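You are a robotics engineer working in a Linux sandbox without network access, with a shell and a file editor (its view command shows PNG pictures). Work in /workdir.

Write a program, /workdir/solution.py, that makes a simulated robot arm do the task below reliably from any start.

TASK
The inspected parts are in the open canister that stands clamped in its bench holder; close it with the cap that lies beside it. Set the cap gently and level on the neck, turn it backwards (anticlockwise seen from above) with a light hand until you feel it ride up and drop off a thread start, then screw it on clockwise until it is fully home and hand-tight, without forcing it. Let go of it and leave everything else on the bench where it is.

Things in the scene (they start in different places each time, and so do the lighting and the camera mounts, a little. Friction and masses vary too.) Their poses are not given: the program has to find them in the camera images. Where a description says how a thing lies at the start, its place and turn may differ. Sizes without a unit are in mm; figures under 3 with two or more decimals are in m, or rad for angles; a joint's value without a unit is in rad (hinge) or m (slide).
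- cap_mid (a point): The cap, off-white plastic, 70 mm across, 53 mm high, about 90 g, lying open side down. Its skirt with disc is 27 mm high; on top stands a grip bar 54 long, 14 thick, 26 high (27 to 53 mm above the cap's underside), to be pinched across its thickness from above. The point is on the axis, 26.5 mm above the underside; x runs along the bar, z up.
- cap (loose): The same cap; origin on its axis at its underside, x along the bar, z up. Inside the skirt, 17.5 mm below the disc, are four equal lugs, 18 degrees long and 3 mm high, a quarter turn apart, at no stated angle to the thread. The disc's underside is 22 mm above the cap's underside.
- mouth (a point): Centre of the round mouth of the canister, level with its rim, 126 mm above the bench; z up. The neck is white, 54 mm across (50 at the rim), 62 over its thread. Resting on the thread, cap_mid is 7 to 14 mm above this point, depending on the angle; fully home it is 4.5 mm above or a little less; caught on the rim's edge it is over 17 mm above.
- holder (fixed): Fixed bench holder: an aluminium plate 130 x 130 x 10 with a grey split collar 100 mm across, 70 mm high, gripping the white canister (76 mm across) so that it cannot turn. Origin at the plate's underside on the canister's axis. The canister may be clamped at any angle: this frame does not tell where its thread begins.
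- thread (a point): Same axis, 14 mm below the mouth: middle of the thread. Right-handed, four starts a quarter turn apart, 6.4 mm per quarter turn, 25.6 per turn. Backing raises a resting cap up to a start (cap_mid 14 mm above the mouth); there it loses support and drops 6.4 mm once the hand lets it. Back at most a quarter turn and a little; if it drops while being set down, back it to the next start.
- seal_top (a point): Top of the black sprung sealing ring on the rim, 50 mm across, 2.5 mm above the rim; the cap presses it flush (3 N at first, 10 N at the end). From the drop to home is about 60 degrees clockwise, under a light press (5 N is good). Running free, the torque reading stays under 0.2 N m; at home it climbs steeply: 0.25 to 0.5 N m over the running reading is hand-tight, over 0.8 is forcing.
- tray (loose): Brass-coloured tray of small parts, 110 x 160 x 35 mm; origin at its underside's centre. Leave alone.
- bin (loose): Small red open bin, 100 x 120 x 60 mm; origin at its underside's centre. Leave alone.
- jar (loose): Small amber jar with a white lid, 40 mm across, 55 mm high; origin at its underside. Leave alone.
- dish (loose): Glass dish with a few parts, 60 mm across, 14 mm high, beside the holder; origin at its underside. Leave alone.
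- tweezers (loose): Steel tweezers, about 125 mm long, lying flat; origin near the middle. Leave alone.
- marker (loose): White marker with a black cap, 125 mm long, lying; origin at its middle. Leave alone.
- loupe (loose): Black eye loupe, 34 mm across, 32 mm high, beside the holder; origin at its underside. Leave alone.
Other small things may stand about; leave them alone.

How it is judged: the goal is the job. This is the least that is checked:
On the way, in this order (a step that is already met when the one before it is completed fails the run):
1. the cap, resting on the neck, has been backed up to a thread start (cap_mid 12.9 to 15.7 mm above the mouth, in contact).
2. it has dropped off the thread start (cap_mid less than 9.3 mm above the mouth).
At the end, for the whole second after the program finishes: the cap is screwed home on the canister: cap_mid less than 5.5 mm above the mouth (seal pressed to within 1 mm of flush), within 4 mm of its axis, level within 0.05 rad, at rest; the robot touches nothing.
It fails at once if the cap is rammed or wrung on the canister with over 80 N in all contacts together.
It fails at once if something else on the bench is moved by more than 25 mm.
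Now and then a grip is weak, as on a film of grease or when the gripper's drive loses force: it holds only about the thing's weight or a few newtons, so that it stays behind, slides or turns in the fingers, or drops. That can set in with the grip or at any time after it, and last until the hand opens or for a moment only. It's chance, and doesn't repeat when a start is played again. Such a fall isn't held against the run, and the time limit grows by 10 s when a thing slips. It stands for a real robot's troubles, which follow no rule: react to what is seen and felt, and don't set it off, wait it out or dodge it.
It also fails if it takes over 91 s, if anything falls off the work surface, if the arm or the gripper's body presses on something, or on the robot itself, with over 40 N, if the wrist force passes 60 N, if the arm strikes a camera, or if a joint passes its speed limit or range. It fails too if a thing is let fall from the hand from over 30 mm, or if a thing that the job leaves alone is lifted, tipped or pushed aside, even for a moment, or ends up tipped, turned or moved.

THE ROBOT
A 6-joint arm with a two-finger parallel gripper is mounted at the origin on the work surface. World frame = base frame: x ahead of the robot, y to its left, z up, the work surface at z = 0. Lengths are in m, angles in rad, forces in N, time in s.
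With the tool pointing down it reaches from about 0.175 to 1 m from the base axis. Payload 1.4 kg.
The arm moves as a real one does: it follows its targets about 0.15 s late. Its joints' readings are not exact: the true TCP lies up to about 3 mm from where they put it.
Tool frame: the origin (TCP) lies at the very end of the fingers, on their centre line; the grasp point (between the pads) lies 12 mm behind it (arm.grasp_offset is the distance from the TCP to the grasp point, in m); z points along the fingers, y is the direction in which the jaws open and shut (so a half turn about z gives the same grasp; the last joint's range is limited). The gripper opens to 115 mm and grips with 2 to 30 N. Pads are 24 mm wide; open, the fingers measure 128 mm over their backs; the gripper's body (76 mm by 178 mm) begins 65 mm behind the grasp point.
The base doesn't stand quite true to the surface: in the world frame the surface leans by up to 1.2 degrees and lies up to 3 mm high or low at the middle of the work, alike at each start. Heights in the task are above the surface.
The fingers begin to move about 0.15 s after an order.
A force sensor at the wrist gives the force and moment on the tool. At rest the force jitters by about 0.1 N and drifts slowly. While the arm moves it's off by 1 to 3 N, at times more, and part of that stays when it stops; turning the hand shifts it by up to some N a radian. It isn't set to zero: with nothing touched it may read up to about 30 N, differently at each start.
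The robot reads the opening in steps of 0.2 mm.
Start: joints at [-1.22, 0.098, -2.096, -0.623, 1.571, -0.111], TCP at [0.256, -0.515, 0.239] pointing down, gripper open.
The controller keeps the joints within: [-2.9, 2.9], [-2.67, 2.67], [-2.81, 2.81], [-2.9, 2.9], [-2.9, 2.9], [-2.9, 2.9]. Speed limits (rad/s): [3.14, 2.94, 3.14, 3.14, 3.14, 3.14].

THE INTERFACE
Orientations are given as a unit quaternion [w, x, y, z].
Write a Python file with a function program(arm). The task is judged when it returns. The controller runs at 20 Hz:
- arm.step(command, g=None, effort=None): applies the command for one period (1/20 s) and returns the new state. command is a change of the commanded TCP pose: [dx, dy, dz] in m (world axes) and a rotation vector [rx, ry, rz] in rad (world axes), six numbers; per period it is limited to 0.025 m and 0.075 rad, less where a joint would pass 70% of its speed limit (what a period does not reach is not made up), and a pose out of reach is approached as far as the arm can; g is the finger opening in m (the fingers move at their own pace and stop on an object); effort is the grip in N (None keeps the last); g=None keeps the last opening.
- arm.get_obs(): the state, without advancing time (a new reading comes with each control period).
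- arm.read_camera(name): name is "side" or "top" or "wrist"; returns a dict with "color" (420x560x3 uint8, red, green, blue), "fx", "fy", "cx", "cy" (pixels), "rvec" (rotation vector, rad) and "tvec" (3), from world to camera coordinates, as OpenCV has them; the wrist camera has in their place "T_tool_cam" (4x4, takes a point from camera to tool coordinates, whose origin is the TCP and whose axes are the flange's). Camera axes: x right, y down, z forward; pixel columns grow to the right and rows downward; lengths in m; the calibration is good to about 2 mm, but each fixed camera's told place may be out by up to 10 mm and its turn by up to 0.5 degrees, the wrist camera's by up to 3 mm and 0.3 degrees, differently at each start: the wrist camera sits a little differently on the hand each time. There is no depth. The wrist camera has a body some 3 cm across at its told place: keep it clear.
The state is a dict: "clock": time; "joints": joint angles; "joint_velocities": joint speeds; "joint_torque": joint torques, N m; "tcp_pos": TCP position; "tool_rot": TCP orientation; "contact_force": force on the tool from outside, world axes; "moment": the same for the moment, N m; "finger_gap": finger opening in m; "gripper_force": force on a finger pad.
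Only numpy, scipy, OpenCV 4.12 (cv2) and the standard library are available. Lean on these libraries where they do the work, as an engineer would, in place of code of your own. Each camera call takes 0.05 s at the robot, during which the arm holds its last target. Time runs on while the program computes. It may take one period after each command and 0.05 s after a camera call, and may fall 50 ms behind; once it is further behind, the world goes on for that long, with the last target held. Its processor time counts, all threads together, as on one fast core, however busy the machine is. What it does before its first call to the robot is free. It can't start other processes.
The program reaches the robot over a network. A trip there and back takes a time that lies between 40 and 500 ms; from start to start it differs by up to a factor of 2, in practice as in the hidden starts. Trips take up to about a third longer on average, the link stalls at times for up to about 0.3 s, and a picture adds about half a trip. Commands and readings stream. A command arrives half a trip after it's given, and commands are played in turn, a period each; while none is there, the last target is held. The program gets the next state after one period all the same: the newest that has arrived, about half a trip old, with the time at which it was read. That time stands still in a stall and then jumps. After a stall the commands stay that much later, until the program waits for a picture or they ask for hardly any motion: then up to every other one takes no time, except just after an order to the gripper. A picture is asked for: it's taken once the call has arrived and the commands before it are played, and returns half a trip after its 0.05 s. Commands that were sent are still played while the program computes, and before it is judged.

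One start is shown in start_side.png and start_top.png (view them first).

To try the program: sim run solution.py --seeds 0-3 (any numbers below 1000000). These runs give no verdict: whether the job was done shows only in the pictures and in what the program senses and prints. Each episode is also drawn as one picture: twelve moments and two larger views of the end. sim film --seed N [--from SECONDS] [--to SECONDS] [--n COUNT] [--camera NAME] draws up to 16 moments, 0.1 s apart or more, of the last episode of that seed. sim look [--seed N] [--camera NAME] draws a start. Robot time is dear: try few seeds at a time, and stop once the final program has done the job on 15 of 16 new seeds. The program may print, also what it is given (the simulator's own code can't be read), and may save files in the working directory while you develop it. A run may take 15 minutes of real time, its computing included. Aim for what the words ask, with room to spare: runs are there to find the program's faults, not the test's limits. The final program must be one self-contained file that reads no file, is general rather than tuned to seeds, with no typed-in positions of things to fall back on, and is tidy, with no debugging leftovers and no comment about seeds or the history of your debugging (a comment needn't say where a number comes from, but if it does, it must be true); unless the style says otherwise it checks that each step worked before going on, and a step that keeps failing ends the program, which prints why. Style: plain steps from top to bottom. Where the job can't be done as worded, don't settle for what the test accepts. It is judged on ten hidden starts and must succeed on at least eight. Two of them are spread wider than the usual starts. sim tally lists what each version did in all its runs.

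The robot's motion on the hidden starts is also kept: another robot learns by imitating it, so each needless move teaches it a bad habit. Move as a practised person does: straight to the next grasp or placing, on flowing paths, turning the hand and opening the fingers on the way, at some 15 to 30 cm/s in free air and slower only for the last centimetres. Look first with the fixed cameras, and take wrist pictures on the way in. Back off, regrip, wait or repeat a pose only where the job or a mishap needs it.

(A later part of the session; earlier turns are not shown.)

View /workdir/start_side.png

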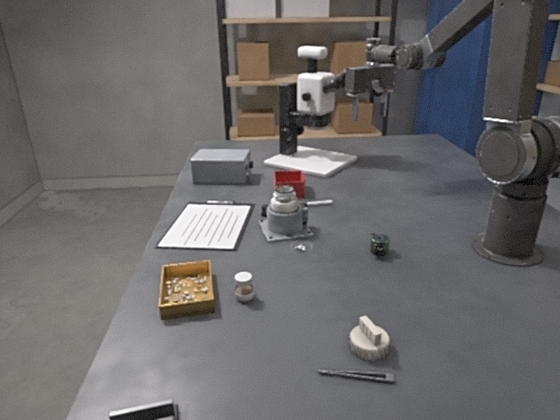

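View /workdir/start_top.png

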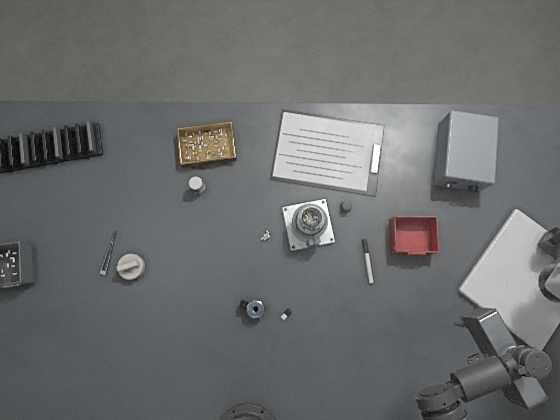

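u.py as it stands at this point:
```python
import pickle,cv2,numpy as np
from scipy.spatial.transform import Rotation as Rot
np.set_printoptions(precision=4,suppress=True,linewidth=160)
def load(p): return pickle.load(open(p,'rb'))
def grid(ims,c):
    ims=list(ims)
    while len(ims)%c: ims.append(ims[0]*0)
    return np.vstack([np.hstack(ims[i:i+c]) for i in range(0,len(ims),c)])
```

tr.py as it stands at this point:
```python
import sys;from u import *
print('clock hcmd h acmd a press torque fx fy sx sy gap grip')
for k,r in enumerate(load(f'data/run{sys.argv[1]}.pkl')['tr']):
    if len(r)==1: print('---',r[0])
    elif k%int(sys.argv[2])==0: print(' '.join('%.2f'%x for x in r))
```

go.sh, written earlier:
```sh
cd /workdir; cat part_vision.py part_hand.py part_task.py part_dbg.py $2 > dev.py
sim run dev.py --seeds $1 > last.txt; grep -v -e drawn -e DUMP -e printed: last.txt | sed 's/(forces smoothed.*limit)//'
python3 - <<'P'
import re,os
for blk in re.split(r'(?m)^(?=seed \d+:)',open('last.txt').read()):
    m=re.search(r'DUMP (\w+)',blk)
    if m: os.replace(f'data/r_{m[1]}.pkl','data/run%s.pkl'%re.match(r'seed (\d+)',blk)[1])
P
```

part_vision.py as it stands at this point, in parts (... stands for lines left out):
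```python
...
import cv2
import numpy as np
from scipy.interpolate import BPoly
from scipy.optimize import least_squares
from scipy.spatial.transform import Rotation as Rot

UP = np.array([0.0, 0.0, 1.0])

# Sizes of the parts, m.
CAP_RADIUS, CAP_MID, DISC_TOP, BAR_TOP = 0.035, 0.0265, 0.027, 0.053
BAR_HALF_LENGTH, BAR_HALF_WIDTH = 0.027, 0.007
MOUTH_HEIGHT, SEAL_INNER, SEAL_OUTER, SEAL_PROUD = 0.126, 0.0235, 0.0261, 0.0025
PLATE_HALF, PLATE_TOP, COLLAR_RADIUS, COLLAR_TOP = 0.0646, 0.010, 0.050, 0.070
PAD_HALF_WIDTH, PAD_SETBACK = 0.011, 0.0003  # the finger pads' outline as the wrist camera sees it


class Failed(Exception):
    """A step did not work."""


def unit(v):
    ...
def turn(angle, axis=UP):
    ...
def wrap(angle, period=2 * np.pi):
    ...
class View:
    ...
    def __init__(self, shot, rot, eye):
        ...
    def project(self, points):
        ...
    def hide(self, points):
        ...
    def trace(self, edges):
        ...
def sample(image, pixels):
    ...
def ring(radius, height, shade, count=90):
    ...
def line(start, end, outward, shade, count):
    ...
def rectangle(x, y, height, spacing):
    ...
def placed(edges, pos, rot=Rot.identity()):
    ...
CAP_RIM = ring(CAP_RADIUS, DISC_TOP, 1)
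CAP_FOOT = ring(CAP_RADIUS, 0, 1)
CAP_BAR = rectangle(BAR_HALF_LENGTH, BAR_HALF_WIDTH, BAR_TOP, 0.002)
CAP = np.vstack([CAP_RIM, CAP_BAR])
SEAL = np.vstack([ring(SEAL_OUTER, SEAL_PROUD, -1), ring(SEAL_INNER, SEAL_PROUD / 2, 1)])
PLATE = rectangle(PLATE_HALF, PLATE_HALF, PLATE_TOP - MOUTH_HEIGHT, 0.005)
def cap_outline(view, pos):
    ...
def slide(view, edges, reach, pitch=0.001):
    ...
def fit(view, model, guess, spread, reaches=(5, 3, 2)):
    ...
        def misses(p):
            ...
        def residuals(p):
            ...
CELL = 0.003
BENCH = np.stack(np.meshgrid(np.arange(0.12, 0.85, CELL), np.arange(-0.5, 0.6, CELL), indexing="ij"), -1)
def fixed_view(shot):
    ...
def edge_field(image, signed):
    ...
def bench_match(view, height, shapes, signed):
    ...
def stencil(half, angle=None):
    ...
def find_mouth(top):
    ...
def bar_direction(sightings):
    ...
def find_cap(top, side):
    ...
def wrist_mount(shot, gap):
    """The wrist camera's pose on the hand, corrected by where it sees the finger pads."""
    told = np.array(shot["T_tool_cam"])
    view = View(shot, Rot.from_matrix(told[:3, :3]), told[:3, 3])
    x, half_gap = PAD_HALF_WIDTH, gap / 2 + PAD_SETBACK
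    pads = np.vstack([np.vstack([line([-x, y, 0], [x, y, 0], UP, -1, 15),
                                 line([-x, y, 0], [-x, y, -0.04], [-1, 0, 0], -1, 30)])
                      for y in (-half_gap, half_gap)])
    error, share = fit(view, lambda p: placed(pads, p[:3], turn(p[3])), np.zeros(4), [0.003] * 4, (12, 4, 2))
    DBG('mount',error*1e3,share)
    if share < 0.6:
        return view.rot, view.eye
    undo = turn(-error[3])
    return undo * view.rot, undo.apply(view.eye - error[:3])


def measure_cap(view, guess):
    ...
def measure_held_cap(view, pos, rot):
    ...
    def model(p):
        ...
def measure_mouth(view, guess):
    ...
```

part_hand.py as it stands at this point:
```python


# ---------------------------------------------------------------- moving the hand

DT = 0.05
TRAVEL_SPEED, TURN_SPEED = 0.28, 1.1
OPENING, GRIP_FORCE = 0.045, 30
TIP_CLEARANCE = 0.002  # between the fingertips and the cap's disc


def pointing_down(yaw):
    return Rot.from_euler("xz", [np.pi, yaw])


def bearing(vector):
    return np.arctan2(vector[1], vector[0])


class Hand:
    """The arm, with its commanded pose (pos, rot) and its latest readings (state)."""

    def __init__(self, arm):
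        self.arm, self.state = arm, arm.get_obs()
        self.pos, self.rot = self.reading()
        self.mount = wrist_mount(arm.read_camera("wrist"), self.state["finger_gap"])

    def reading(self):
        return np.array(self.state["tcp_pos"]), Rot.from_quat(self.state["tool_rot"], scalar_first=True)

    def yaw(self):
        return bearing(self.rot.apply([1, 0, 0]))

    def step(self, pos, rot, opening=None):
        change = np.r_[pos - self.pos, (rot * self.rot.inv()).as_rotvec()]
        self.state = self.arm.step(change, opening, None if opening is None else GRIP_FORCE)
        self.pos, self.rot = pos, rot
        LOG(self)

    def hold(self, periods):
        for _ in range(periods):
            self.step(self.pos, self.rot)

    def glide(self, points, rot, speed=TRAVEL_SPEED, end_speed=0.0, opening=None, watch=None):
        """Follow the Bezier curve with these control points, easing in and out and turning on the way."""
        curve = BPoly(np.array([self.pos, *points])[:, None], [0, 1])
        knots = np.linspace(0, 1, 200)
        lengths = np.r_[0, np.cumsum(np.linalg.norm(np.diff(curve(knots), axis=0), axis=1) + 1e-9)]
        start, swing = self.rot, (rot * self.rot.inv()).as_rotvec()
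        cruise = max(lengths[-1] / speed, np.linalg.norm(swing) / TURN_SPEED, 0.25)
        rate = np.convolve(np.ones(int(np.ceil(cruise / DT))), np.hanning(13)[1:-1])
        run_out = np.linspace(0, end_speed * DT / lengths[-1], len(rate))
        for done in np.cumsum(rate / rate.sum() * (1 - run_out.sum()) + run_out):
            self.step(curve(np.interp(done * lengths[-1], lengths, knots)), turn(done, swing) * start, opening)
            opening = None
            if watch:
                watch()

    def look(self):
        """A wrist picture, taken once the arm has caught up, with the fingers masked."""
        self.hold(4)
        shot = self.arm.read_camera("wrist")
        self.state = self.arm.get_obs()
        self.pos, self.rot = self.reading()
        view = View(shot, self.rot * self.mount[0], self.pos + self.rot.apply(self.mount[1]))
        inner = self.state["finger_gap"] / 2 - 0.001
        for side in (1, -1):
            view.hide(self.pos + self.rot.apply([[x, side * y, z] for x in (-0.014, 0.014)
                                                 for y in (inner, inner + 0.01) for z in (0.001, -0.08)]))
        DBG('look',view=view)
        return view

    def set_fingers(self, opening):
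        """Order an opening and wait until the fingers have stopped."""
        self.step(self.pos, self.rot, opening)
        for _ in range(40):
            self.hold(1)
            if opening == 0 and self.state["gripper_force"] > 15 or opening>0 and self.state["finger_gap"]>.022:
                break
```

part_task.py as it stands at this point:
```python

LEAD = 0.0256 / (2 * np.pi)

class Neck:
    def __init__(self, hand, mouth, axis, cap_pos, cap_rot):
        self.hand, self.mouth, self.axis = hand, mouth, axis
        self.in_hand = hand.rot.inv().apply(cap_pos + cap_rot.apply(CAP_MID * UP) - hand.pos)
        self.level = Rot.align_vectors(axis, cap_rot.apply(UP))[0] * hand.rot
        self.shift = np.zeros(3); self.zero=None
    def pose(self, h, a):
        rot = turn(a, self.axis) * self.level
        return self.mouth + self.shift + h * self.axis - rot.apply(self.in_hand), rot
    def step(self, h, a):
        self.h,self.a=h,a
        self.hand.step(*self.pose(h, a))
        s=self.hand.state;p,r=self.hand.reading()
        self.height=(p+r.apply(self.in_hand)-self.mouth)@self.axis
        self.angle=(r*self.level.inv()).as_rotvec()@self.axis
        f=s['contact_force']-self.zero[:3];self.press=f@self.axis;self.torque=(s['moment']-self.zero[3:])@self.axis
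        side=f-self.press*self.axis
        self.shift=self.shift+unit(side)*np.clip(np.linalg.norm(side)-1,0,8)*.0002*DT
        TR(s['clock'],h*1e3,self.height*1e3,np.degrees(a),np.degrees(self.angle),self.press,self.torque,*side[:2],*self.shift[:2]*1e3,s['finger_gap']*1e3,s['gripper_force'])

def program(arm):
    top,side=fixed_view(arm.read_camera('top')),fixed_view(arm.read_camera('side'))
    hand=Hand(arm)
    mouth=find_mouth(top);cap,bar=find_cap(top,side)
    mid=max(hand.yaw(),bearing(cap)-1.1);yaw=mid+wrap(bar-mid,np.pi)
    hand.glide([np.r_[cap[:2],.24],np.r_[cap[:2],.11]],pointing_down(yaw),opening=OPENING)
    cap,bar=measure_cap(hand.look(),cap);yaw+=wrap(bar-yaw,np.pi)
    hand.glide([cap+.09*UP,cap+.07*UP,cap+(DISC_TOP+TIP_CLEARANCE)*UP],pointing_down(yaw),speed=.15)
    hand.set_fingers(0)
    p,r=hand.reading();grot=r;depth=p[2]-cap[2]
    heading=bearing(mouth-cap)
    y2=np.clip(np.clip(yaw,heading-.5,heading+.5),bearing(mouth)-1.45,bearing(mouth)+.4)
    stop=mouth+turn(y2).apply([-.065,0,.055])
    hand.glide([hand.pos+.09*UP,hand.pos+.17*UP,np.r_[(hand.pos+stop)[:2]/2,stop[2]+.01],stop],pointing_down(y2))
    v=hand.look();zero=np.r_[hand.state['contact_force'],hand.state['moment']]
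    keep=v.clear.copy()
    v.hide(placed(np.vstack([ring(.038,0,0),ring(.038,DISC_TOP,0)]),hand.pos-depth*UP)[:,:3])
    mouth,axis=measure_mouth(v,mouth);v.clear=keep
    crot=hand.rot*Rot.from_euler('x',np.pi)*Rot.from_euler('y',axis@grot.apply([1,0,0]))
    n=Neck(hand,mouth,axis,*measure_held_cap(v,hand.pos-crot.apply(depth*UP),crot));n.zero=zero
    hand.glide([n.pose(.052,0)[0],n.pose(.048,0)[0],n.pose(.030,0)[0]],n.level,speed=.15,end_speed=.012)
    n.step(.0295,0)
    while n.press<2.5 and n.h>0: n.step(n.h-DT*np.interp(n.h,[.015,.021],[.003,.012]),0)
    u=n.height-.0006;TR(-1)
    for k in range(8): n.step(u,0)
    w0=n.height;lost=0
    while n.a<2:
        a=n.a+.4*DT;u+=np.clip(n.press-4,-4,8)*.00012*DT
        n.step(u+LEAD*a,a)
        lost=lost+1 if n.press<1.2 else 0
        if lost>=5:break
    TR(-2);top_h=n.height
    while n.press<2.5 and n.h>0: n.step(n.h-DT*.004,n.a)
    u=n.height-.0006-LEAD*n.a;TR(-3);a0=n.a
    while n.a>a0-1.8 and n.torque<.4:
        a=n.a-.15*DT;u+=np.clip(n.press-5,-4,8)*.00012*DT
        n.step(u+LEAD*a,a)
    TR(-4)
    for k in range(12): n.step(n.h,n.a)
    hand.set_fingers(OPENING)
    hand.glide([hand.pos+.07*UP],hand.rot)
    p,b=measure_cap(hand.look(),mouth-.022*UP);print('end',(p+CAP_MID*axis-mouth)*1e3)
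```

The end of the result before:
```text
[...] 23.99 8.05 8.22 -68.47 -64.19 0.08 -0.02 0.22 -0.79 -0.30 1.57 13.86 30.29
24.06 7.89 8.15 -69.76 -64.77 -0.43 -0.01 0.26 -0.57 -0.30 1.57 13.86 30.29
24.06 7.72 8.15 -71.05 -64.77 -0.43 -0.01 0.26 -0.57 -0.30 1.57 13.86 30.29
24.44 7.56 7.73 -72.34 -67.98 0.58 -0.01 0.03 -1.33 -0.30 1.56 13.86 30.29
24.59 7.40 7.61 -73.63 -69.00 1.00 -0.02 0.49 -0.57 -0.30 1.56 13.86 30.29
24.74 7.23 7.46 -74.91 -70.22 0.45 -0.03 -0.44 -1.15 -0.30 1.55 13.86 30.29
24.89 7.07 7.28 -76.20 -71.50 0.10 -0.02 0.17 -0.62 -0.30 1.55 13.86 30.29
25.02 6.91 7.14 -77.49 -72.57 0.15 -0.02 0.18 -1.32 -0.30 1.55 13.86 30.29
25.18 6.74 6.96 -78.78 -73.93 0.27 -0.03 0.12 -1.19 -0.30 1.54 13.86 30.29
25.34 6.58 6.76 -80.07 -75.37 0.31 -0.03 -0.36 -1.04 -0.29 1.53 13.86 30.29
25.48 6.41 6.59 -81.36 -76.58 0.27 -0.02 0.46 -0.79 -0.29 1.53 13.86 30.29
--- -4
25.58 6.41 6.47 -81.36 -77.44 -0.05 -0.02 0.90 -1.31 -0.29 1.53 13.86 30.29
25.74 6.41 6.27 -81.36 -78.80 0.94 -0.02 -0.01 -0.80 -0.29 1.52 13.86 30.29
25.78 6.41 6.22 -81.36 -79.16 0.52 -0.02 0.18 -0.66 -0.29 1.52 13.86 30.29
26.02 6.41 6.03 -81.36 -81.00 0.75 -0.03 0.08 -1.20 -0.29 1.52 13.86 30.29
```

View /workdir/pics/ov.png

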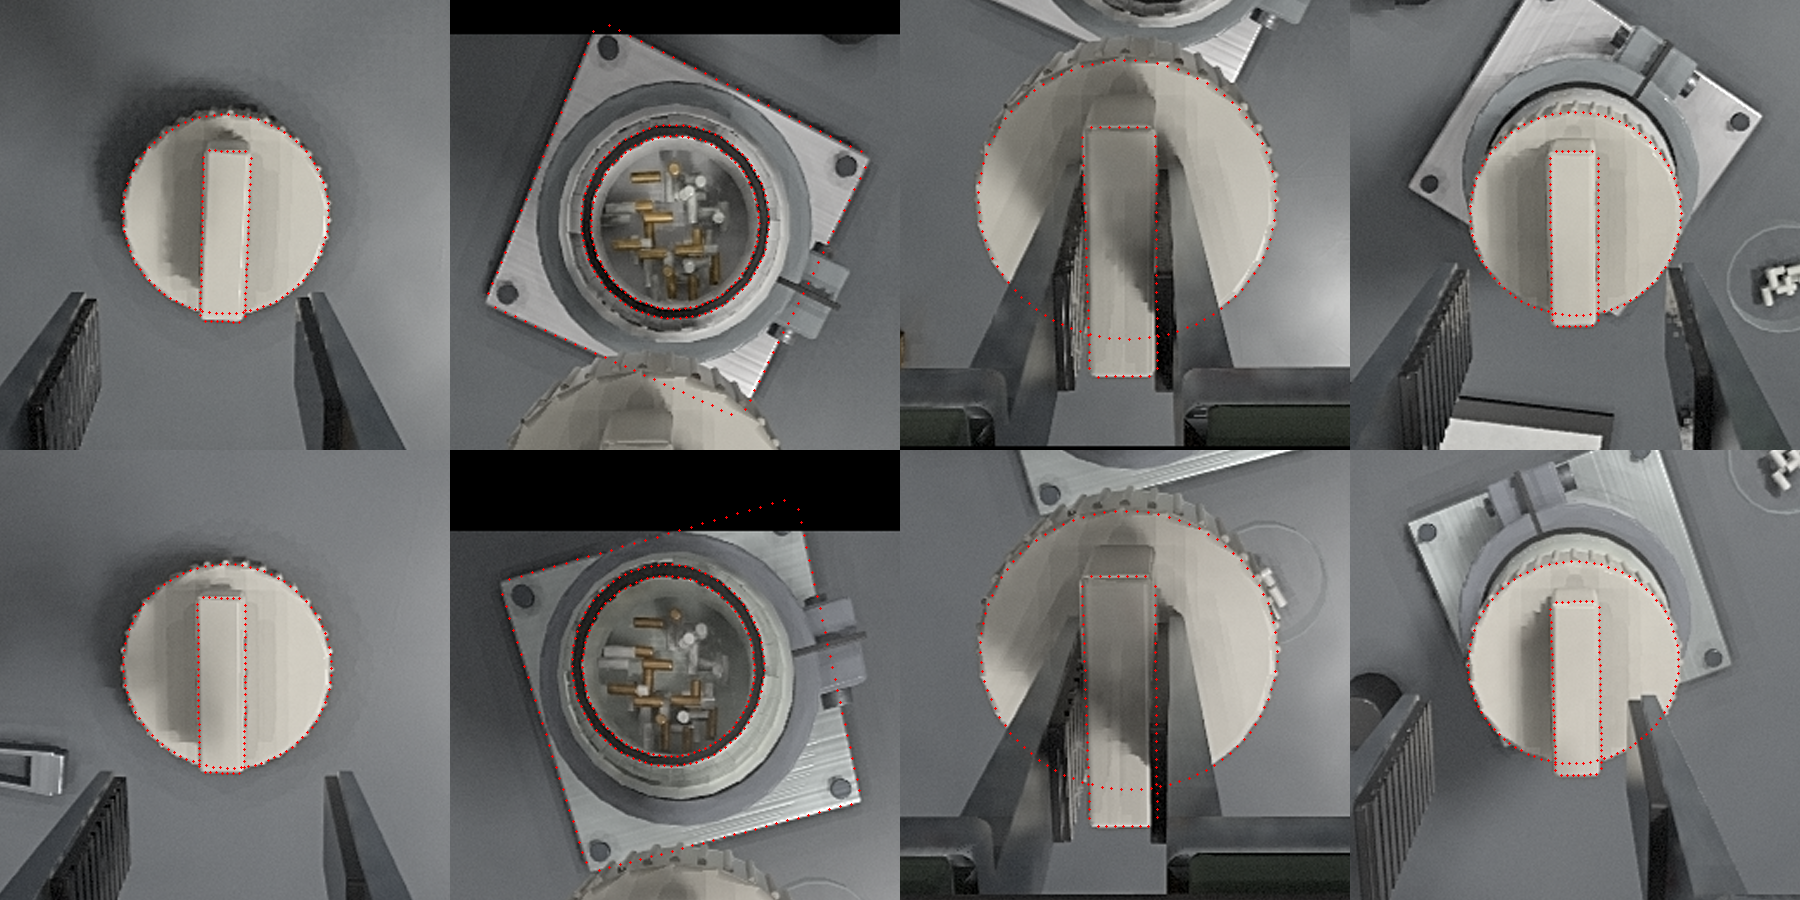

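```bash
cd /workdir; cat > lg.py <<'E'
import sys;from u import *
L=load(f'data/run{sys.argv[1]}.pkl')['log'];f0=L[0][2]['contact_force']
for k,(p,r,o) in enumerate(L):
    if float(sys.argv[2])<o['clock']<float(sys.argv[3]) and k%int(sys.argv[4])==0: print('%.2f'%o['clock'],(p*1e3).round(1),(o['tcp_pos']*1e3).round(1),(o['contact_force']-f0).round(1),round(o['finger_gap']*1e3,1),round(o['gripper_force'],1))
E
python3 lg.py 0 4.2 10.4 2; python3 lg.py 1 5.8 7.4 2; python3 tr.py 1 6
```

```text
4.27 [472.4 177.6 116.4] [453.9 118.8 176. ] [ 1.3 -1.8  1.2] 45.0 0.0
4.36 [472.5 178.  110.9] [460.8 140.2 164.6] [ 0.3 -0.3 -0.9] 45.0 0.0
4.46 [472.5 178.  110. ] [467.  159.6 148.9] [ 2.2  1.3 -1.2] 45.0 0.0
4.55 [472.5 178.  110. ] [470.  171.  132.8] [ 2.2  1.8 -1.5] 45.0 0.0
4.67 [472.5 178.  110. ] [470.3 176.5 116.6] [ 0.7 -1.3 -1.4] 45.0 0.0
5.19 [472.6 177.8 111.9] [472.8 177.9 111.6] [ 0.3 -1.  -0.1] 45.0 0.0
5.30 [471.4 177.1 109.3] [472.6 177.8 110.9] [ 0.8 -0.6 -0.1] 45.0 0.0
5.39 [468.8 175.7 102.5] [472.6 177.8 110.7] [ 0.5 -0.2 -0.1] 45.0 0.0
5.48 [466.1 174.2  91.2] [472.7 177.9 110.5] [ 0.5 -0.6  0.1] 45.0 0.0
5.56 [464.5 173.3  77. ] [472.9 177.9 110.3] [ 0.9 -0.4  0.5] 45.0 0.0
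5.69 [463.9 173.   62.4] [471.5 177.4 106.3] [ 1.2 -0.2  1.5] 45.0 0.0
5.79 [463.7 172.9  49. ] [468.5 175.9  97.8] [ 1.  -1.5  1.1] 45.0 0.0
5.90 [463.7 172.9  39.3] [465.4 174.3  84.4] [ 0.7 -2.2  1.3] 45.0 0.0
5.99 [463.7 172.9  34.3] [464.1 173.5  71.8] [2.  0.5 0.9] 45.0 0.0
6.10 [463.7 172.9  32.9] [463.2 173.1  56.2] [1.2 0.3 0.5] 45.0 0.0
6.20 [463.7 172.9  32.8] [462.  172.7  43.1] [ 0.5 -0.7  0.3] 45.0 0.0
6.29 [463.7 172.9  32.8] [461.  172.4  34.6] [-0.3 -1.3  0.1] 45.0 0.0
6.38 [463.7 172.9  32.8] [462.2 172.9  32.4] [-19.6  -7.1  40. ] 45.1 19.9
6.50 [463.7 172.9  33.7] [462.8 173.1  32.6] [-20.7  -7.   36.3] 45.1 18.2
6.59 [463.7 172.9  39.1] [463.3 174.   32.7] [-8.5  2.9 16.9] 39.7 8.5
6.67 [463.7 172.8  52.7] [463.8 174.4  32.7] [-7.7  3.7 17.1] 29.1 8.5
6.78 [463.9 172.2  74.4] [465.4 173.3  33.1] [ 0.7 -1.1  5.6] 13.9 31.2
6.88 [464.8 169.9 100.5] [464.7 173.2  33.1] [ 1.7 -0.   0.9] 13.9 30.6
6.99 [467.2 164.1 126.9] [461.8 172.5  36.8] [ 0.8 -0.7 -1.6] 13.9 30.4
7.10 [471.8 152.4 150.8] [461.3 172.2  51.7] [ 1.1  0.2 -0.6] 13.9 30.4
7.18 [479.2 133.8 168.9] [461.8 171.6  69.6] [-0.1  0.8 -0.3] 13.9 30.4
7.29 [488.3 110.8 179.8] [463.3 168.8  97.6] [-0.6 -0.5 -1.9] 13.9 30.4
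7.39 [498.1  86.1 185. ] [466.8 162.6 124.6] [-0.4  1.2  2.2] 13.9 30.4
7.50 [508.1  61.  186.7] [473.  149.4 150.6] [-0.1  1.  -0.1] 13.9 30.4
7.60 [518.2  35.8 186.3] [480.9 131.  168.5] [ 0.4  0.8 -1.6] 13.9 30.4
7.69 [527.8  11.4 184.7] [489.1 110.4 178.5] [-1.3  0.6  0.3] 13.9 30.4
7.80 [535.8  -8.7 182.8] [499.2  84.  183.9] [ 0.9  1.2 -0.4] 13.9 30.4
7.90 [540.8 -21.3 181.6] [508.9  58.9 185.8] [0.6 1.7 0.7] 13.9 30.4
7.97 [542.8 -26.3 181.1] [515.4  42.2 185.6] [ 0.4  0.3 -0.4] 13.9 30.4
8.06 [543.1 -27.1 181. ] [523.9  20.  184.1] [ 0.5  0.5 -1.9] 13.9 30.4
8.18 [543.1 -27.1 181. ] [533.6  -5.4 181.4] [ 0.2  0.6 -0.9] 13.9 30.4
8.29 [543.1 -27.1 181. ] [538.8 -19.1 179.6] [ 1.7 -0.7 -1.5] 13.9 30.4
8.89 [542.4 -26.8 179.6] [542.7 -26.7 179.2] [ 0.4 -0.1 -1.1] 13.9 30.4
8.97 [541.9 -29.6 179.7] [542.8 -26.9 179.2] [ 0.3 -0.2 -0.9] 13.9 30.4
9.09 [540.8 -36.7 179.8] [542.8 -27.  179.2] [ 0.2 -0.1 -0.9] 13.9 30.4
9.18 [539. -48. 180.] [542.8 -27.3 179.2] [ 0.4 -0.1 -1. ] 13.9 30.4
9.29 [536.7 -61.7 180. ] [542.8 -29.  179.2] [ 0.7  0.1 -1.2] 13.9 30.4
9.38 [534.4 -75.8 179.2] [542.4 -33.2 179.2] [ 0.5  0.1 -0.6] 13.9 30.4
9.45 [532.4 -88.5 176.2] [541.6 -38.4 179.1] [ 0.6  0.3 -0.2] 13.9 30.4
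9.58 [531.5 -94.1 168.5] [538.9 -52.8 179.3] [ 1.   0.2 -0.9] 13.9 30.4
9.68 [531.4 -94.4 162.8] [536.7 -66.2 179.4] [ 1.2 -0.5 -0.3] 13.9 30.4
9.77 [531.4 -94.3 160.4] [535.1 -77.6 179.1] [ 0.3  0.4 -0.7] 13.9 30.4
9.89 [531.5 -94.3 159.2] [533.5 -90.9 174.9] [-0.7 -0.6 -0.9] 13.9 30.4
9.99 [531.5 -94.3 158. ] [532.  -94.4 166.9] [-0.6  1.1 -2. ] 13.9 30.4
10.06 [531.5 -94.3 156.8] [531.2 -94.7 162.2] [ 0.5  1.  -1.4] 13.9 30.4
10.18 [531.5 -94.2 155.6] [531.3 -94.7 158.7] [ 0.6  0.4 -1.2] 13.9 30.4
10.28 [531.5 -94.2 154.4] [532.  -94.9 158.6] [ 0.5 -0.3 -1. ] 13.9 30.4
10.38 [531.5 -94.2 153.2] [532.2 -95.  158.1] [ 0.5 -0.3 -0.9] 13.9 30.4
5.86 [432.9 327.3 110.2] [432.  329.3 110.8] [-0.3 -0.2  0. ] 45.0 0.0
5.95 [433.8 322.9 105. ] [432.1 329.3 110.6] [-0.6 -0.  -0.1] 45.0 0.0
6.04 [435.  317.4  95.4] [432.1 329.4 110.6] [-0.4 -0.2  0.1] 45.0 0.0
6.17 [435.8 313.5  82.5] [432.9 328.9 110. ] [-0.7  0.1  0.3] 45.0 0.0
6.28 [436.1 311.8  68.7] [433.9 325.9 106.7] [-0.5  0.4  0.8] 45.0 0.0
6.32 [436.2 311.3  55.3] [434.2 323.9 104.1] [-0.9  0.2 -0.4] 45.0 0.0
6.45 [436.3 311.2  44.1] [435.1 316.8  90.5] [ 0.5 -0.2 -0.7] 45.0 0.0
6.57 [436.3 311.1  37.2] [435.3 312.7  74.9] [-1.   0.6  0.1] 45.0 0.0
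6.66 [436.3 311.1  34.4] [435.4 311.1  63.2] [-0.7 -0.9 -0.4] 45.0 0.0
6.78 [436.3 311.1  34. ] [435.2 310.3  49.9] [-1.1  0.4 -0.8] 45.0 0.0
6.84 [436.3 311.1  34. ] [434.8 310.1  43. ] [-0.4  0.9 -1.9] 45.0 0.0
6.96 [436.3 311.1  34. ] [434.6 310.   34.6] [-7.7 -3.3 16.6] 45.0 9.6
7.06 [436.3 311.1  34.1] [435.7 310.7  34.4] [-26.1 -17.1  46.9] 45.1 23.6
7.17 [436.3 311.1  36.7] [435.9 310.9  34.4] [-22.3 -14.3  40.1] 45.1 20.2
7.28 [436.3 311.1  46. ] [436.5 312.4  34.6] [-12.7  -1.1  23.6] 34.2 12.0
7.37 [436.2 310.9  64. ] [437.  312.7  34.6] [-10.    0.1  19.4] 20.2 9.5
clock hcmd h acmd a press torque fx fy sx sy gap grip
10.69 29.50 45.86 0.00 -0.21 0.40 0.00 -0.33 -1.68 -0.00 -0.01 13.86 36.38
11.00 25.90 29.45 0.00 -0.06 -0.00 -0.01 -0.07 -0.40 -0.00 -0.01 13.86 36.37
11.24 22.30 28.26 0.00 -0.03 0.26 -0.00 -0.02 0.27 -0.00 -0.01 13.86 36.38
11.59 18.94 23.64 0.00 -0.03 3.05 0.02 -1.19 0.96 -0.01 -0.00 13.86 36.95
--- -1
11.85 23.04 20.97 0.00 -0.04 5.98 0.01 -1.17 4.72 -0.04 0.08 13.86 37.67
12.13 23.21 20.44 3.44 -0.07 -12.52 -0.00 6.84 0.98 0.09 0.10 13.86 34.11
--- -2
12.39 22.72 22.00 5.73 1.44 -1.71 -0.02 0.74 4.07 0.18 0.21 13.86 35.19
12.69 21.52 23.45 5.73 5.42 0.99 -0.01 -0.23 3.96 0.18 0.39 13.86 35.39
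--- -3
12.92 22.69 23.12 5.30 5.65 3.63 0.03 -1.95 4.44 0.13 0.55 13.86 35.91
13.25 22.50 21.63 2.72 5.54 6.07 0.02 -1.76 5.05 0.04 0.78 13.86 36.31
13.53 22.33 22.01 0.14 3.53 4.63 0.03 -1.46 3.68 0.00 0.98 13.86 35.98
13.83 22.04 21.37 -2.44 0.97 -1.02 0.07 -0.84 2.82 -0.01 1.11 13.86 35.27
14.11 21.72 21.93 -5.01 -1.40 0.11 0.04 -1.72 2.25 -0.08 1.21 13.86 35.27
14.45 21.39 22.16 -7.59 -4.34 0.92 0.03 -2.10 2.12 -0.14 1.29 13.86 35.34
14.74 21.07 21.48 -10.17 -6.84 0.90 0.03 -1.19 1.22 -0.19 1.34 13.86 35.23
15.02 20.74 21.11 -12.75 -9.21 0.46 0.02 -1.23 0.59 -0.21 1.37 13.86 35.15
15.34 20.41 20.80 -15.33 -12.00 -0.39 0.02 -0.62 0.30 -0.23 1.37 13.86 35.07
15.61 20.08 20.56 -17.90 -14.30 -0.31 0.01 -0.32 -0.25 -0.23 1.37 13.86 34.99
15.89 19.76 20.16 -20.48 -16.62 -0.29 0.01 -0.44 -0.13 -0.23 1.37 13.86 34.99
16.25 19.43 19.74 -23.06 -19.66 -0.14 0.01 -0.50 0.06 -0.23 1.37 13.86 34.99
16.53 19.10 19.43 -25.64 -22.09 -0.11 0.03 -0.68 -0.05 -0.23 1.37 13.86 34.98
16.85 18.77 19.08 -28.22 -24.81 -0.20 0.02 -0.18 -0.18 -0.23 1.37 13.86 34.98
17.15 18.45 18.75 -30.80 -27.38 -0.01 0.02 -0.09 0.37 -0.23 1.37 13.86 34.98
17.45 18.12 18.42 -33.37 -29.95 0.46 0.02 -0.35 -0.02 -0.23 1.37 13.86 34.98
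17.74 17.79 18.10 -35.95 -32.44 -0.02 0.02 -0.53 0.77 -0.23 1.37 13.86 34.98
18.03 17.47 17.79 -38.53 -34.97 0.08 0.03 -0.49 0.31 -0.23 1.37 13.86 34.98
18.35 17.14 17.44 -41.11 -37.71 0.39 0.04 -0.24 -0.11 -0.23 1.37 13.86 34.98
18.63 16.81 17.14 -43.69 -40.14 0.05 0.04 -0.45 -0.09 -0.23 1.37 13.86 35.00
18.94 16.48 16.82 -46.27 -42.79 0.39 0.05 -0.42 -0.16 -0.23 1.37 13.86 35.04
19.20 16.16 16.55 -48.84 -45.01 0.56 0.05 -0.73 0.22 -0.23 1.37 13.86 35.09
19.53 15.83 16.21 -51.42 -47.87 0.56 0.07 -0.19 0.53 -0.23 1.38 13.86 35.18
19.83 15.50 15.90 -54.00 -50.45 0.86 0.07 0.10 1.56 -0.23 1.39 13.86 35.28
20.12 15.18 15.58 -56.58 -52.88 0.62 0.08 -0.28 3.11 -0.24 1.48 13.86 35.38
20.43 14.85 15.25 -59.16 -55.60 0.23 0.11 0.80 4.44 -0.22 1.65 13.86 35.50
20.74 14.52 14.93 -61.74 -58.25 1.19 0.12 0.58 4.27 -0.19 1.83 13.86 35.59
21.05 14.20 14.59 -64.31 -60.91 0.97 0.12 1.13 4.63 -0.15 2.03 13.86 35.59
21.32 13.87 14.28 -66.89 -63.28 0.80 0.12 1.25 4.56 -0.09 2.25 13.86 35.59
21.64 13.55 13.92 -69.47 -66.00 1.19 0.12 1.69 4.07 -0.04 2.44 13.86 35.56
21.95 13.23 13.57 -72.05 -68.66 0.69 0.12 1.77 3.35 0.03 2.60 13.86 35.51
22.25 12.90 13.25 -74.63 -71.23 0.84 0.13 2.77 2.42 0.12 2.72 13.86 35.48
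22.55 12.57 12.93 -77.21 -73.81 0.72 0.12 2.72 1.63 0.23 2.79 13.86 35.47
22.79 12.25 12.66 -79.78 -75.89 0.88 0.13 2.77 1.09 0.34 2.84 13.86 35.43
23.13 11.93 12.28 -82.36 -78.83 0.30 0.13 2.50 0.24 0.46 2.87 13.86 35.38
23.44 11.60 11.95 -84.94 -81.47 0.61 0.14 3.01 -0.53 0.57 2.87 13.86 35.34
23.73 11.31 11.79 -87.52 -83.98 3.89 0.12 0.60 -1.03 0.62 2.85 13.86 35.06
24.03 11.15 11.74 -90.10 -86.54 6.64 0.18 0.85 -0.10 0.63 2.84 13.86 35.13
24.32 11.08 11.91 -92.68 -89.07 9.03 0.11 -0.74 -1.24 0.62 2.83 13.86 35.61
24.64 11.01 11.92 -95.25 -91.76 6.61 0.20 1.14 -0.20 0.62 2.83 13.86 35.79
--- -4
25.19 10.89 11.54 -97.40 -95.37 2.31 0.15 8.06 33.09 0.69 3.25 13.86 35.77
25.49 10.89 11.60 -97.40 -95.81 3.39 -0.16 7.82 38.46 0.78 3.72 14.01 33.59
```

```bash
cd /workdir; python3 - <<'E'
s=open('part_vision.py').read()
s=s.replace("= 0.035, 0.0265","= 0.0348, 0.0265").replace("line([-x, y, 0], [x, y, 0]","line([-x, y, -0.001], [x, y, -0.001]").replace("line([-x, y, 0], [-x","line([-x, y, -0.001], [-x").replace("0.011, 0.0003","0.0114, 0.0003")
open('part_vision.py','w').write(s)
s=open('part_hand.py').read()
s=s.replace("TIP_CLEARANCE = 0.002","TIP_CLEARANCE = 0.004").replace('self.state["gripper_force"] > 15 or','self.state["gripper_force"] > 15 and self.state["finger_gap"]<.017 or')
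open('part_hand.py','w').write(s)
s=open('part_task.py').read()
a=s.index("    n.step(.0295,0)");b=s.index("    hand.set_fingers(OPENING)")
s=s[:a]+'''    n.step(.0295,0)
    for k in range(150):
        n.step(n.h-DT*np.interp(n.h,[.015,.026],[.003,.008])*np.clip(1-n.press/6,0,1),0)
        if n.h<.0155:break
    for k in range(10): n.step(n.h,0)
    n.free=False
    def where():
        p,r=hand.reading();d=p+r.apply(n.in_hand)-mouth;return (d-axis*(d@axis))[:2]*1e3
    s0=n.shift.copy();print('shift',s0*1e3,where(),n.press)
    for d in np.array([[1,0,0],[-1,0,0],[0,1,0],[0,-1,0.]]):
        TR(-9)
        for k in range(80):
            n.shift=n.shift+d*.0001;n.step(n.h,0)
            if -n.side@d>2.5:break
        print(d,where(),n.side)
        for k in range(12): n.shift=n.shift+(s0-n.shift)*.5;n.step(n.h,0)
    n.free=True
    TR(-1)
    while n.press<2.5 and n.h>0: n.step(n.h-DT*.003,0)
    TR(-2);n.step(n.height,0)
    w=0;peak=-1;lost=0
    for k in range(400):
        touching=n.press>1.5;lost=0 if touching else lost+1
        if touching: peak=max(peak,n.height)
        w=min(w+.03,.35) if lost<2 else max(w-.12,0)
        v=LEAD*w+np.clip(n.press-5,-5,8)*.00015-np.clip(lost-4,0,6)*.0005
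        n.step(n.h+v*DT,n.a+w*DT)
        if n.a>2 or (n.height<peak-.003 and n.press>2.5): break
    print('peak',peak,'land',n.height,np.degrees(n.a));TR(-3);a0=n.a;n.step(n.height-.0005,n.a);w=0
    while n.a>a0-1.8 and n.torque<.35:
        w=min(w+.03,.35 if a0-n.a<.8 else .12)
        n.step(n.h+DT*(-LEAD*w+np.clip(n.press-5,-5,8)*.00015),n.a-w*DT)
    TR(-4)
    for k in range(15): n.step(n.h,n.a)
    print('home',n.height,np.degrees(a0-n.a),n.torque)
'''+s[b:]
s=s.replace("self.zero=None","self.zero=None;self.free=True").replace("        self.shift=self.shift+unit","        self.side=side\n        if self.free:self.shift=self.shift+unit")
open('part_task.py','w').write(s)
E
bash go.sh 0-2; python3 tr.py 0 3
```

```text
seed 0: ran (29.29 s, 0.57 s of it while the program computed)
  peaks : {'wrist_N': 18.96, 'joint_speed': 0.33}
    0.0 mount [-1.1135  0.2714 -0.594  -5.8278] 0.9778
    0.0 cap cands [1.58, 0.65, 0.6, 0.7] [-0.0105 -0.0045  0.    ]
    4.7 cap [0.4634 0.173  0.0065] [0.4636 0.1729 0.0058 1.0769] 0.7468
    8.7 mouth [ 0.5311 -0.0933  0.1257] [ 0.5311 -0.0933  0.1259  1.086  -0.0047  0.0219] 1.0 0.9689
    8.7 held [-0.0463 -0.5957 -2.535  -0.9085] 0.7333 (array([ 0.0002, -0.0006, -0.0025, -0.0076]), np.float64(0.7444444444444445))
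    shift [0.0177 0.362  0.008 ] [ 0.2179 -0.2371] 2.1053409796326648
    [1. 0. 0.] [ 0.5534 -0.2341] [-3.3594  4.3188  0.0787]
    [-1.  0.  0.] [-0.4665 -0.2193] [2.5497 4.3625 0.1074]
    [0. 1. 0.] [0.454  2.3583] [ 0.0857 -2.7142 -0.059 ]
    [ 0. -1.  0.] [ 0.1484 -0.1471] [0.0303 2.9904 0.0656]
    peak 0.01473244034100847 land 0.011677655022168441 21.342677868623177
    home 0.00977481746705524 20.71242429397926 1.0739455646005232
    27.4 cap [ 0.5301 -0.0921  0.1069] [ 0.5299 -0.0919  0.1061  1.7251] 0.7974
    end [-1.2889  0.8578  6.7065]
seed 1: ran (37.08 s, 0.57 s of it while the program computed)
  peaks : {'wrist_N': 18.33, 'joint_speed': 0.29}
    0.0 mount [-0.7101 -2.6302 -0.0766 -3.4047] 0.9778
    0.0 cap cands [1.41, 0.77, 0.96, 0.77] [ 0.003 -0.027  0.   ]
    5.2 cap [0.4366 0.3114 0.0075] [0.4363 0.3113 0.0069 1.5167] 0.7595
    9.2 mouth [0.4295 0.0162 0.1273] [ 0.4295  0.0161  0.1271  0.4492 -0.0005  0.0239] 0.9611 0.9325
    9.2 held [-0.2438 -0.483  -1.7984  0.8831] 0.7011 (array([-0.0005, -0.0005, -0.002 ,  0.0081]), np.float64(0.7241379310344828))
    shift [-0.0265  0.7592  0.0181] [-0.306 -0.128] 2.8227596074673214
    [1. 0. 0.] [-0.0783  0.0131] [-2.5834  3.5473  0.0833]
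    [-1.  0.  0.] [-1.2954  0.0094] [2.6877 1.4362 0.0357]
    [0. 1. 0.] [-0.044   2.6071] [ 0.4196 -3.083  -0.0734]
    [ 0. -1.  0.] [-0.2446  0.055 ] [0.0639 2.5612 0.0612]
    peak 0.012936298822329446 land 0.0077301646650866475 17.647100090029355
    home 0.003653342474117726 76.34662620118223 0.45610421864392275
    35.2 cap [0.4283 0.0172 0.1049] [0.4285 0.0171 0.1042 0.7388] 0.8158
    end [-1.0355  0.3226  3.6102]
seed 2: ran (43.35 s, 0.54 s of it while the program computed)
  peaks : {'wrist_N': 23.67, 'joint_speed': 0.33}
    0.0 mount [-1.6928 -0.1512  0.8943 -0.7756] 0.9667
    0.0 cap cands [1.51, 0.71, 0.61, 0.83] [-0.0015  0.003   0.    ]
    4.7 cap [0.6503 0.1262 0.0032] [0.6501 0.1259 0.0028 0.1206] 0.8082
    9.2 mouth [ 0.4367 -0.0544  0.1267] [ 0.4367 -0.0544  0.126   1.1576  0.0023  0.0228] 1.0 0.9805
    9.2 held [-0.8224  0.1292  0.1899 -0.2197] 0.6395 (array([-0.0005,  0.0001,  0.0003, -0.0143]), np.float64(0.6395348837209303))
    shift [0.0106 0.013  0.0003] [-0.1865 -0.1649] 1.5760377960435956
    [1. 0. 0.] [ 2.1452 -0.0788] [-2.5026  1.8458  0.0478]
    [-1.  0.  0.] [-0.2936 -0.1012] [5.6358 1.3443 0.0178]
    [0. 1. 0.] [-0.3546  0.5911] [ 4.108  -2.5099 -0.0666]
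    [ 0. -1.  0.] [-0.2271  1.135 ] [4.1625 2.5427 0.0485]
    peak 0.013455946268510337 land 0.008542500112821918 96.6006842590569
    home 0.0041675267600634475 80.47192232612426 0.5916720657675497
    41.5 cap [ 0.4372 -0.0532  0.1037] [ 0.437  -0.0533  0.1036  1.8627] 0.6863
    end [0.4244 0.5107 4.074 ]
3 run
clock hcmd h acmd a press torque fx fy sx sy gap grip
10.35 29.50 46.96 0.00 -0.17 -0.18 -0.00 0.17 -1.48 0.00 -0.00 13.86 29.90
10.51 28.36 35.97 0.00 -0.16 0.14 0.00 0.41 -0.82 0.00 -0.00 13.86 29.90
10.67 27.17 29.10 0.00 -0.05 0.33 -0.01 0.77 -0.20 0.00 -0.00 13.86 29.90
10.78 26.04 28.93 0.00 -0.03 0.21 -0.00 -0.09 -0.13 0.00 -0.00 13.86 29.90
10.96 24.90 28.18 0.00 -0.03 -0.12 -0.00 0.67 0.25 0.00 -0.00 13.86 29.90
11.12 23.80 26.53 0.00 -0.03 -0.24 -0.01 -0.09 -0.19 0.00 -0.00 13.86 29.90
11.22 22.78 25.64 0.00 -0.03 -0.67 -0.01 -0.19 0.42 0.00 -0.00 13.86 29.90
11.41 21.82 24.16 0.00 -0.03 -0.52 0.00 0.22 -0.21 0.00 -0.00 13.86 29.90
11.57 20.94 23.15 0.00 -0.03 1.09 0.01 -0.18 0.95 0.00 -0.00 13.86 29.90
11.68 20.35 22.59 0.00 -0.03 3.12 0.01 -0.50 1.53 -0.00 0.01 13.86 29.91
11.87 20.00 21.51 0.00 -0.04 4.19 -0.01 -1.04 2.66 -0.01 0.04 13.86 29.91
11.98 19.57 20.19 0.00 -0.05 -0.10 -0.03 1.52 2.24 0.01 0.09 13.86 29.90
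12.15 18.83 19.13 0.00 -0.05 -0.53 -0.00 0.09 0.89 0.01 0.10 13.86 29.90
12.32 18.13 19.05 0.00 -0.05 -0.71 0.01 -0.24 1.23 0.01 0.10 13.86 29.91
12.47 17.48 18.69 0.00 -0.06 -0.23 -0.00 -0.14 1.09 0.01 0.11 13.86 29.90
12.59 16.88 18.30 0.00 -0.07 0.04 -0.01 0.26 0.66 0.01 0.11 13.86 29.90
12.77 16.34 17.53 0.00 -0.07 0.62 0.01 0.35 0.85 0.01 0.11 13.86 29.90
12.92 15.87 17.01 0.00 -0.07 1.06 -0.00 0.42 1.13 0.01 0.12 13.86 29.90
13.07 15.49 16.52 0.00 -0.07 2.26 -0.01 0.59 2.03 0.01 0.14 13.86 29.90
13.21 15.49 16.14 0.00 -0.07 4.11 -0.00 -0.11 2.64 0.01 0.18 13.86 29.91
13.34 15.49 15.73 0.00 -0.07 4.45 -0.00 -0.29 3.38 0.01 0.24 13.86 29.91
13.52 15.49 15.03 0.00 -0.05 2.64 -0.03 0.40 4.18 0.01 0.33 13.86 29.90
--- -9
13.61 15.49 14.88 0.00 -0.05 1.88 -0.02 0.89 3.84 0.12 0.36 13.86 29.90
13.73 15.49 14.86 0.00 -0.05 1.81 -0.02 1.08 4.01 0.42 0.36 13.86 29.90
13.91 15.49 14.87 0.00 -0.05 1.88 -0.02 1.02 4.03 0.72 0.36 13.86 29.90
14.07 15.49 14.82 0.00 -0.05 2.18 -0.03 0.98 4.15 1.02 0.36 13.86 29.90
14.22 15.49 14.61 0.00 -0.05 2.13 -0.01 -0.43 4.14 1.32 0.36 13.86 29.91
14.37 15.49 14.49 0.00 -0.05 2.31 0.01 -2.11 4.32 1.62 0.36 13.86 29.92
14.52 15.49 14.38 0.00 -0.06 3.17 -0.01 -3.92 4.50 0.92 0.36 13.86 29.93
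14.63 15.49 14.31 0.00 -0.06 3.67 -0.00 -4.68 4.24 0.13 0.36 13.86 29.95
14.81 15.49 14.24 0.00 -0.06 3.99 -0.01 -5.07 4.48 0.03 0.36 13.86 29.96
14.94 15.49 14.15 0.00 -0.06 3.11 -0.03 -2.48 3.86 0.02 0.36 13.86 29.92
--- -9
15.21 15.49 14.47 0.00 -0.04 -1.38 -0.04 0.87 3.04 -0.28 0.36 13.86 29.90
15.36 15.49 14.71 0.00 -0.02 -1.53 -0.02 0.73 2.70 -0.58 0.36 13.86 29.90
15.49 15.49 14.89 0.00 -0.03 -1.58 -0.02 0.83 3.17 -0.88 0.36 13.86 29.90
15.66 15.49 15.10 0.00 -0.04 -1.86 -0.03 1.77 3.51 -1.18 0.36 13.86 29.90
15.82 15.49 15.25 0.00 -0.05 -1.47 -0.04 2.13 4.00 -1.48 0.36 13.86 29.90
15.96 15.49 15.35 0.00 -0.05 -1.36 -0.04 2.55 4.36 -1.78 0.36 13.86 29.91
16.10 15.49 15.42 0.00 -0.05 -0.66 -0.04 3.00 4.56 -0.21 0.36 13.86 29.91
16.24 15.49 15.48 0.00 -0.05 -0.60 -0.06 3.04 4.53 -0.01 0.36 13.86 29.91
16.40 15.49 15.53 0.00 -0.05 -1.19 -0.02 1.18 4.85 0.01 0.36 13.86 29.90
16.54 15.49 15.32 0.00 -0.05 1.40 0.05 -1.58 5.40 0.02 0.36 13.86 29.93
--- -9
16.66 15.49 15.17 0.00 -0.05 2.04 0.05 -1.79 5.86 0.02 0.56 13.86 29.94
16.81 15.49 15.16 0.00 -0.05 1.86 0.06 -1.83 6.01 0.02 0.86 13.86 29.94
16.96 15.49 15.16 0.00 -0.06 1.88 0.05 -1.78 5.86 0.02 1.16 13.86 29.94
17.12 15.49 15.16 0.00 -0.09 1.90 0.06 -1.56 5.43 0.02 1.46 13.86 29.94
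17.24 15.49 15.17 0.00 -0.10 1.60 0.04 -1.27 4.79 0.02 1.76 13.86 29.93
17.42 15.49 15.20 0.00 -0.11 0.36 0.02 -1.00 2.95 0.02 2.06 13.86 29.93
17.52 15.49 15.18 0.00 -0.11 -0.16 0.01 -0.43 1.66 0.02 2.36 13.86 29.93
17.69 15.49 15.19 0.00 -0.10 -0.39 -0.01 -0.10 0.07 0.02 2.66 13.86 29.93
17.85 15.49 15.18 0.00 -0.08 -0.41 -0.00 -0.05 0.33 0.02 2.96 13.86 29.93
17.99 15.49 15.17 0.00 -0.07 -0.17 -0.00 -0.45 0.14 0.02 3.26 13.86 29.93
18.15 15.49 15.15 0.00 -0.06 -0.11 0.00 -0.61 -0.16 0.02 3.56 13.86 29.93
18.30 15.49 15.10 0.00 -0.06 0.22 0.01 -0.10 -0.93 0.02 3.86 13.86 29.93
18.38 15.49 15.08 0.00 -0.06 0.40 0.02 -0.17 -1.43 0.02 4.16 13.86 29.93
18.62 15.49 15.04 0.00 -0.08 0.37 0.03 0.32 -3.48 0.02 1.34 13.86 29.93
18.74 15.49 15.01 0.00 -0.08 0.33 0.05 0.64 -5.00 0.02 0.48 13.86 29.93
18.86 15.49 15.00 0.00 -0.07 0.34 0.05 0.76 -4.26 0.02 0.38 13.86 29.93
19.06 15.49 14.86 0.00 0.02 -0.04 0.00 0.36 -0.14 0.02 0.36 13.86 29.93
--- -9
19.16 15.49 14.84 0.00 0.01 0.09 -0.01 0.12 0.02 0.02 0.26 13.86 29.93
19.29 15.49 14.92 0.00 -0.02 -0.23 -0.01 0.17 0.17 0.02 -0.04 13.86 29.93
19.47 15.49 15.14 0.00 -0.04 -0.44 -0.00 0.03 0.93 0.02 -0.34 13.86 29.93
19.59 15.49 15.11 0.00 -0.03 -0.29 -0.00 0.23 2.32 0.02 -0.64 13.86 29.93
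19.75 15.49 15.00 0.00 -0.02 0.66 0.01 -0.40 3.79 0.02 0.09 13.86 29.93
19.92 15.49 14.94 0.00 -0.02 1.01 0.02 -0.50 5.67 0.02 0.33 13.86 29.93
20.07 15.49 14.93 0.00 -0.02 1.08 0.01 -0.48 5.84 0.02 0.36 13.86 29.93
20.22 15.49 14.93 0.00 -0.04 1.20 0.04 -0.71 5.84 0.02 0.36 13.86 29.93
--- -1
20.29 15.34 14.92 0.00 -0.05 1.13 0.02 -0.64 5.82 0.01 0.41 13.86 29.93
20.43 14.89 14.93 0.00 -0.06 1.15 0.02 -0.62 5.80 -0.00 0.55 13.86 29.93
20.62 14.44 14.92 0.00 -0.06 1.10 0.03 -0.64 5.86 -0.02 0.70 13.86 29.93
20.77 13.99 14.80 0.00 -0.07 2.79 0.02 -0.95 5.92 -0.04 0.84 13.86 29.93
--- -2
20.86 14.79 14.65 0.09 -0.08 3.35 0.02 -1.29 5.67 -0.06 0.94 13.86 29.94
21.00 14.80 14.38 0.86 -0.08 3.62 0.01 -2.17 5.40 -0.10 1.08 13.86 29.95
21.14 14.88 14.23 2.41 -0.08 3.25 -0.00 -1.96 5.25 -0.15 1.21 13.86 29.94
21.32 15.01 14.22 4.73 0.38 1.81 -0.09 -1.01 5.46 -0.18 1.33 13.86 29.94
21.47 15.13 14.13 7.68 1.60 0.34 -0.06 0.57 3.94 -0.18 1.45 13.86 29.94
21.61 15.09 14.16 8.65 3.46 -0.64 -0.03 1.30 3.24 -0.16 1.52 13.86 29.94
21.73 14.83 14.47 8.65 5.62 -0.22 -0.01 1.06 2.26 -0.14 1.57 13.86 29.94
21.90 14.35 14.68 8.65 7.92 0.33 -0.01 0.51 1.37 -0.12 1.60 13.86 29.94
22.06 13.79 14.64 8.65 8.48 0.19 -0.00 0.22 0.59 -0.12 1.60 13.86 29.94
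22.15 13.23 14.66 8.65 8.55 -0.13 -0.00 0.10 0.49 -0.12 1.60 13.86 29.94
22.32 12.67 14.58 8.65 8.59 0.33 -0.00 -0.26 0.48 -0.12 1.60 13.86 29.94
22.50 12.11 13.70 8.65 8.60 0.18 -0.00 -0.06 0.49 -0.12 1.60 13.86 29.94
22.65 11.55 13.29 8.65 8.60 0.32 -0.01 -0.35 0.38 -0.12 1.60 13.86 29.94
22.76 10.99 12.84 8.65 8.60 0.23 -0.01 -0.08 0.43 -0.12 1.60 13.86 29.94
22.96 10.81 12.40 8.91 8.61 5.60 -0.02 -3.63 1.33 -0.17 1.62 13.86 29.95
23.08 10.93 12.24 9.94 8.61 9.79 -0.04 -6.10 1.54 -0.30 1.66 13.86 29.97
23.25 11.20 12.06 11.75 8.61 13.66 -0.02 -8.55 1.90 -0.51 1.71 13.86 30.02
23.42 11.56 11.94 14.32 8.70 16.80 -0.10 -10.63 2.85 -0.74 1.77 13.86 30.08
23.57 11.96 11.90 17.33 9.32 15.84 -0.33 -9.09 3.15 -0.97 1.84 13.86 30.08
23.72 12.35 11.78 20.34 10.73 13.54 -0.23 -6.89 3.56 -1.18 1.93 13.86 30.07
--- -3
23.81 11.18 11.60 21.34 11.98 11.93 -0.29 -5.05 4.17 -1.28 2.00 13.86 30.05
23.97 11.12 10.63 20.83 14.77 -0.28 -0.01 0.55 0.13 -1.28 2.00 13.86 29.94
24.06 10.92 10.30 19.54 16.55 -0.89 -0.01 -0.17 0.77 -1.28 2.00 13.86 29.94
24.06 10.66 10.30 17.48 16.55 -0.89 -0.01 -0.17 0.77 -1.28 2.00 13.86 29.94
24.41 10.35 10.40 14.67 20.90 0.19 -0.01 0.07 0.33 -1.28 2.00 13.86 29.94
24.50 10.03 10.45 11.66 20.61 0.07 -0.01 -0.05 -0.02 -1.28 2.00 13.86 29.94
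24.72 9.70 10.46 8.65 18.49 -0.05 -0.01 -0.92 0.29 -1.28 2.00 13.86 29.94
24.83 9.38 10.44 5.64 16.66 -0.47 -0.00 0.14 0.82 -1.28 2.00 13.86 29.94
24.99 9.05 10.01 2.64 13.69 0.06 0.03 -0.10 -1.01 -1.28 2.00 13.86 29.94
--- -4
25.27 8.84 9.95 0.63 8.38 3.45 0.91 -1.65 -1.19 -1.29 1.98 14.48 31.22
25.41 8.84 9.91 0.63 5.53 4.45 0.89 -2.25 -0.56 -1.33 1.97 15.25 31.82
25.55 8.84 9.86 0.63 2.73 5.51 1.00 -2.76 -2.03 -1.38 1.94 16.17 33.33
25.72 8.84 9.79 0.63 1.05 7.51 1.04 -3.95 -2.03 -1.46 1.89 16.79 34.19
25.78 8.84 9.77 0.63 0.88 7.36 1.07 -3.30 -2.13 -1.53 1.84 16.79 34.38
```

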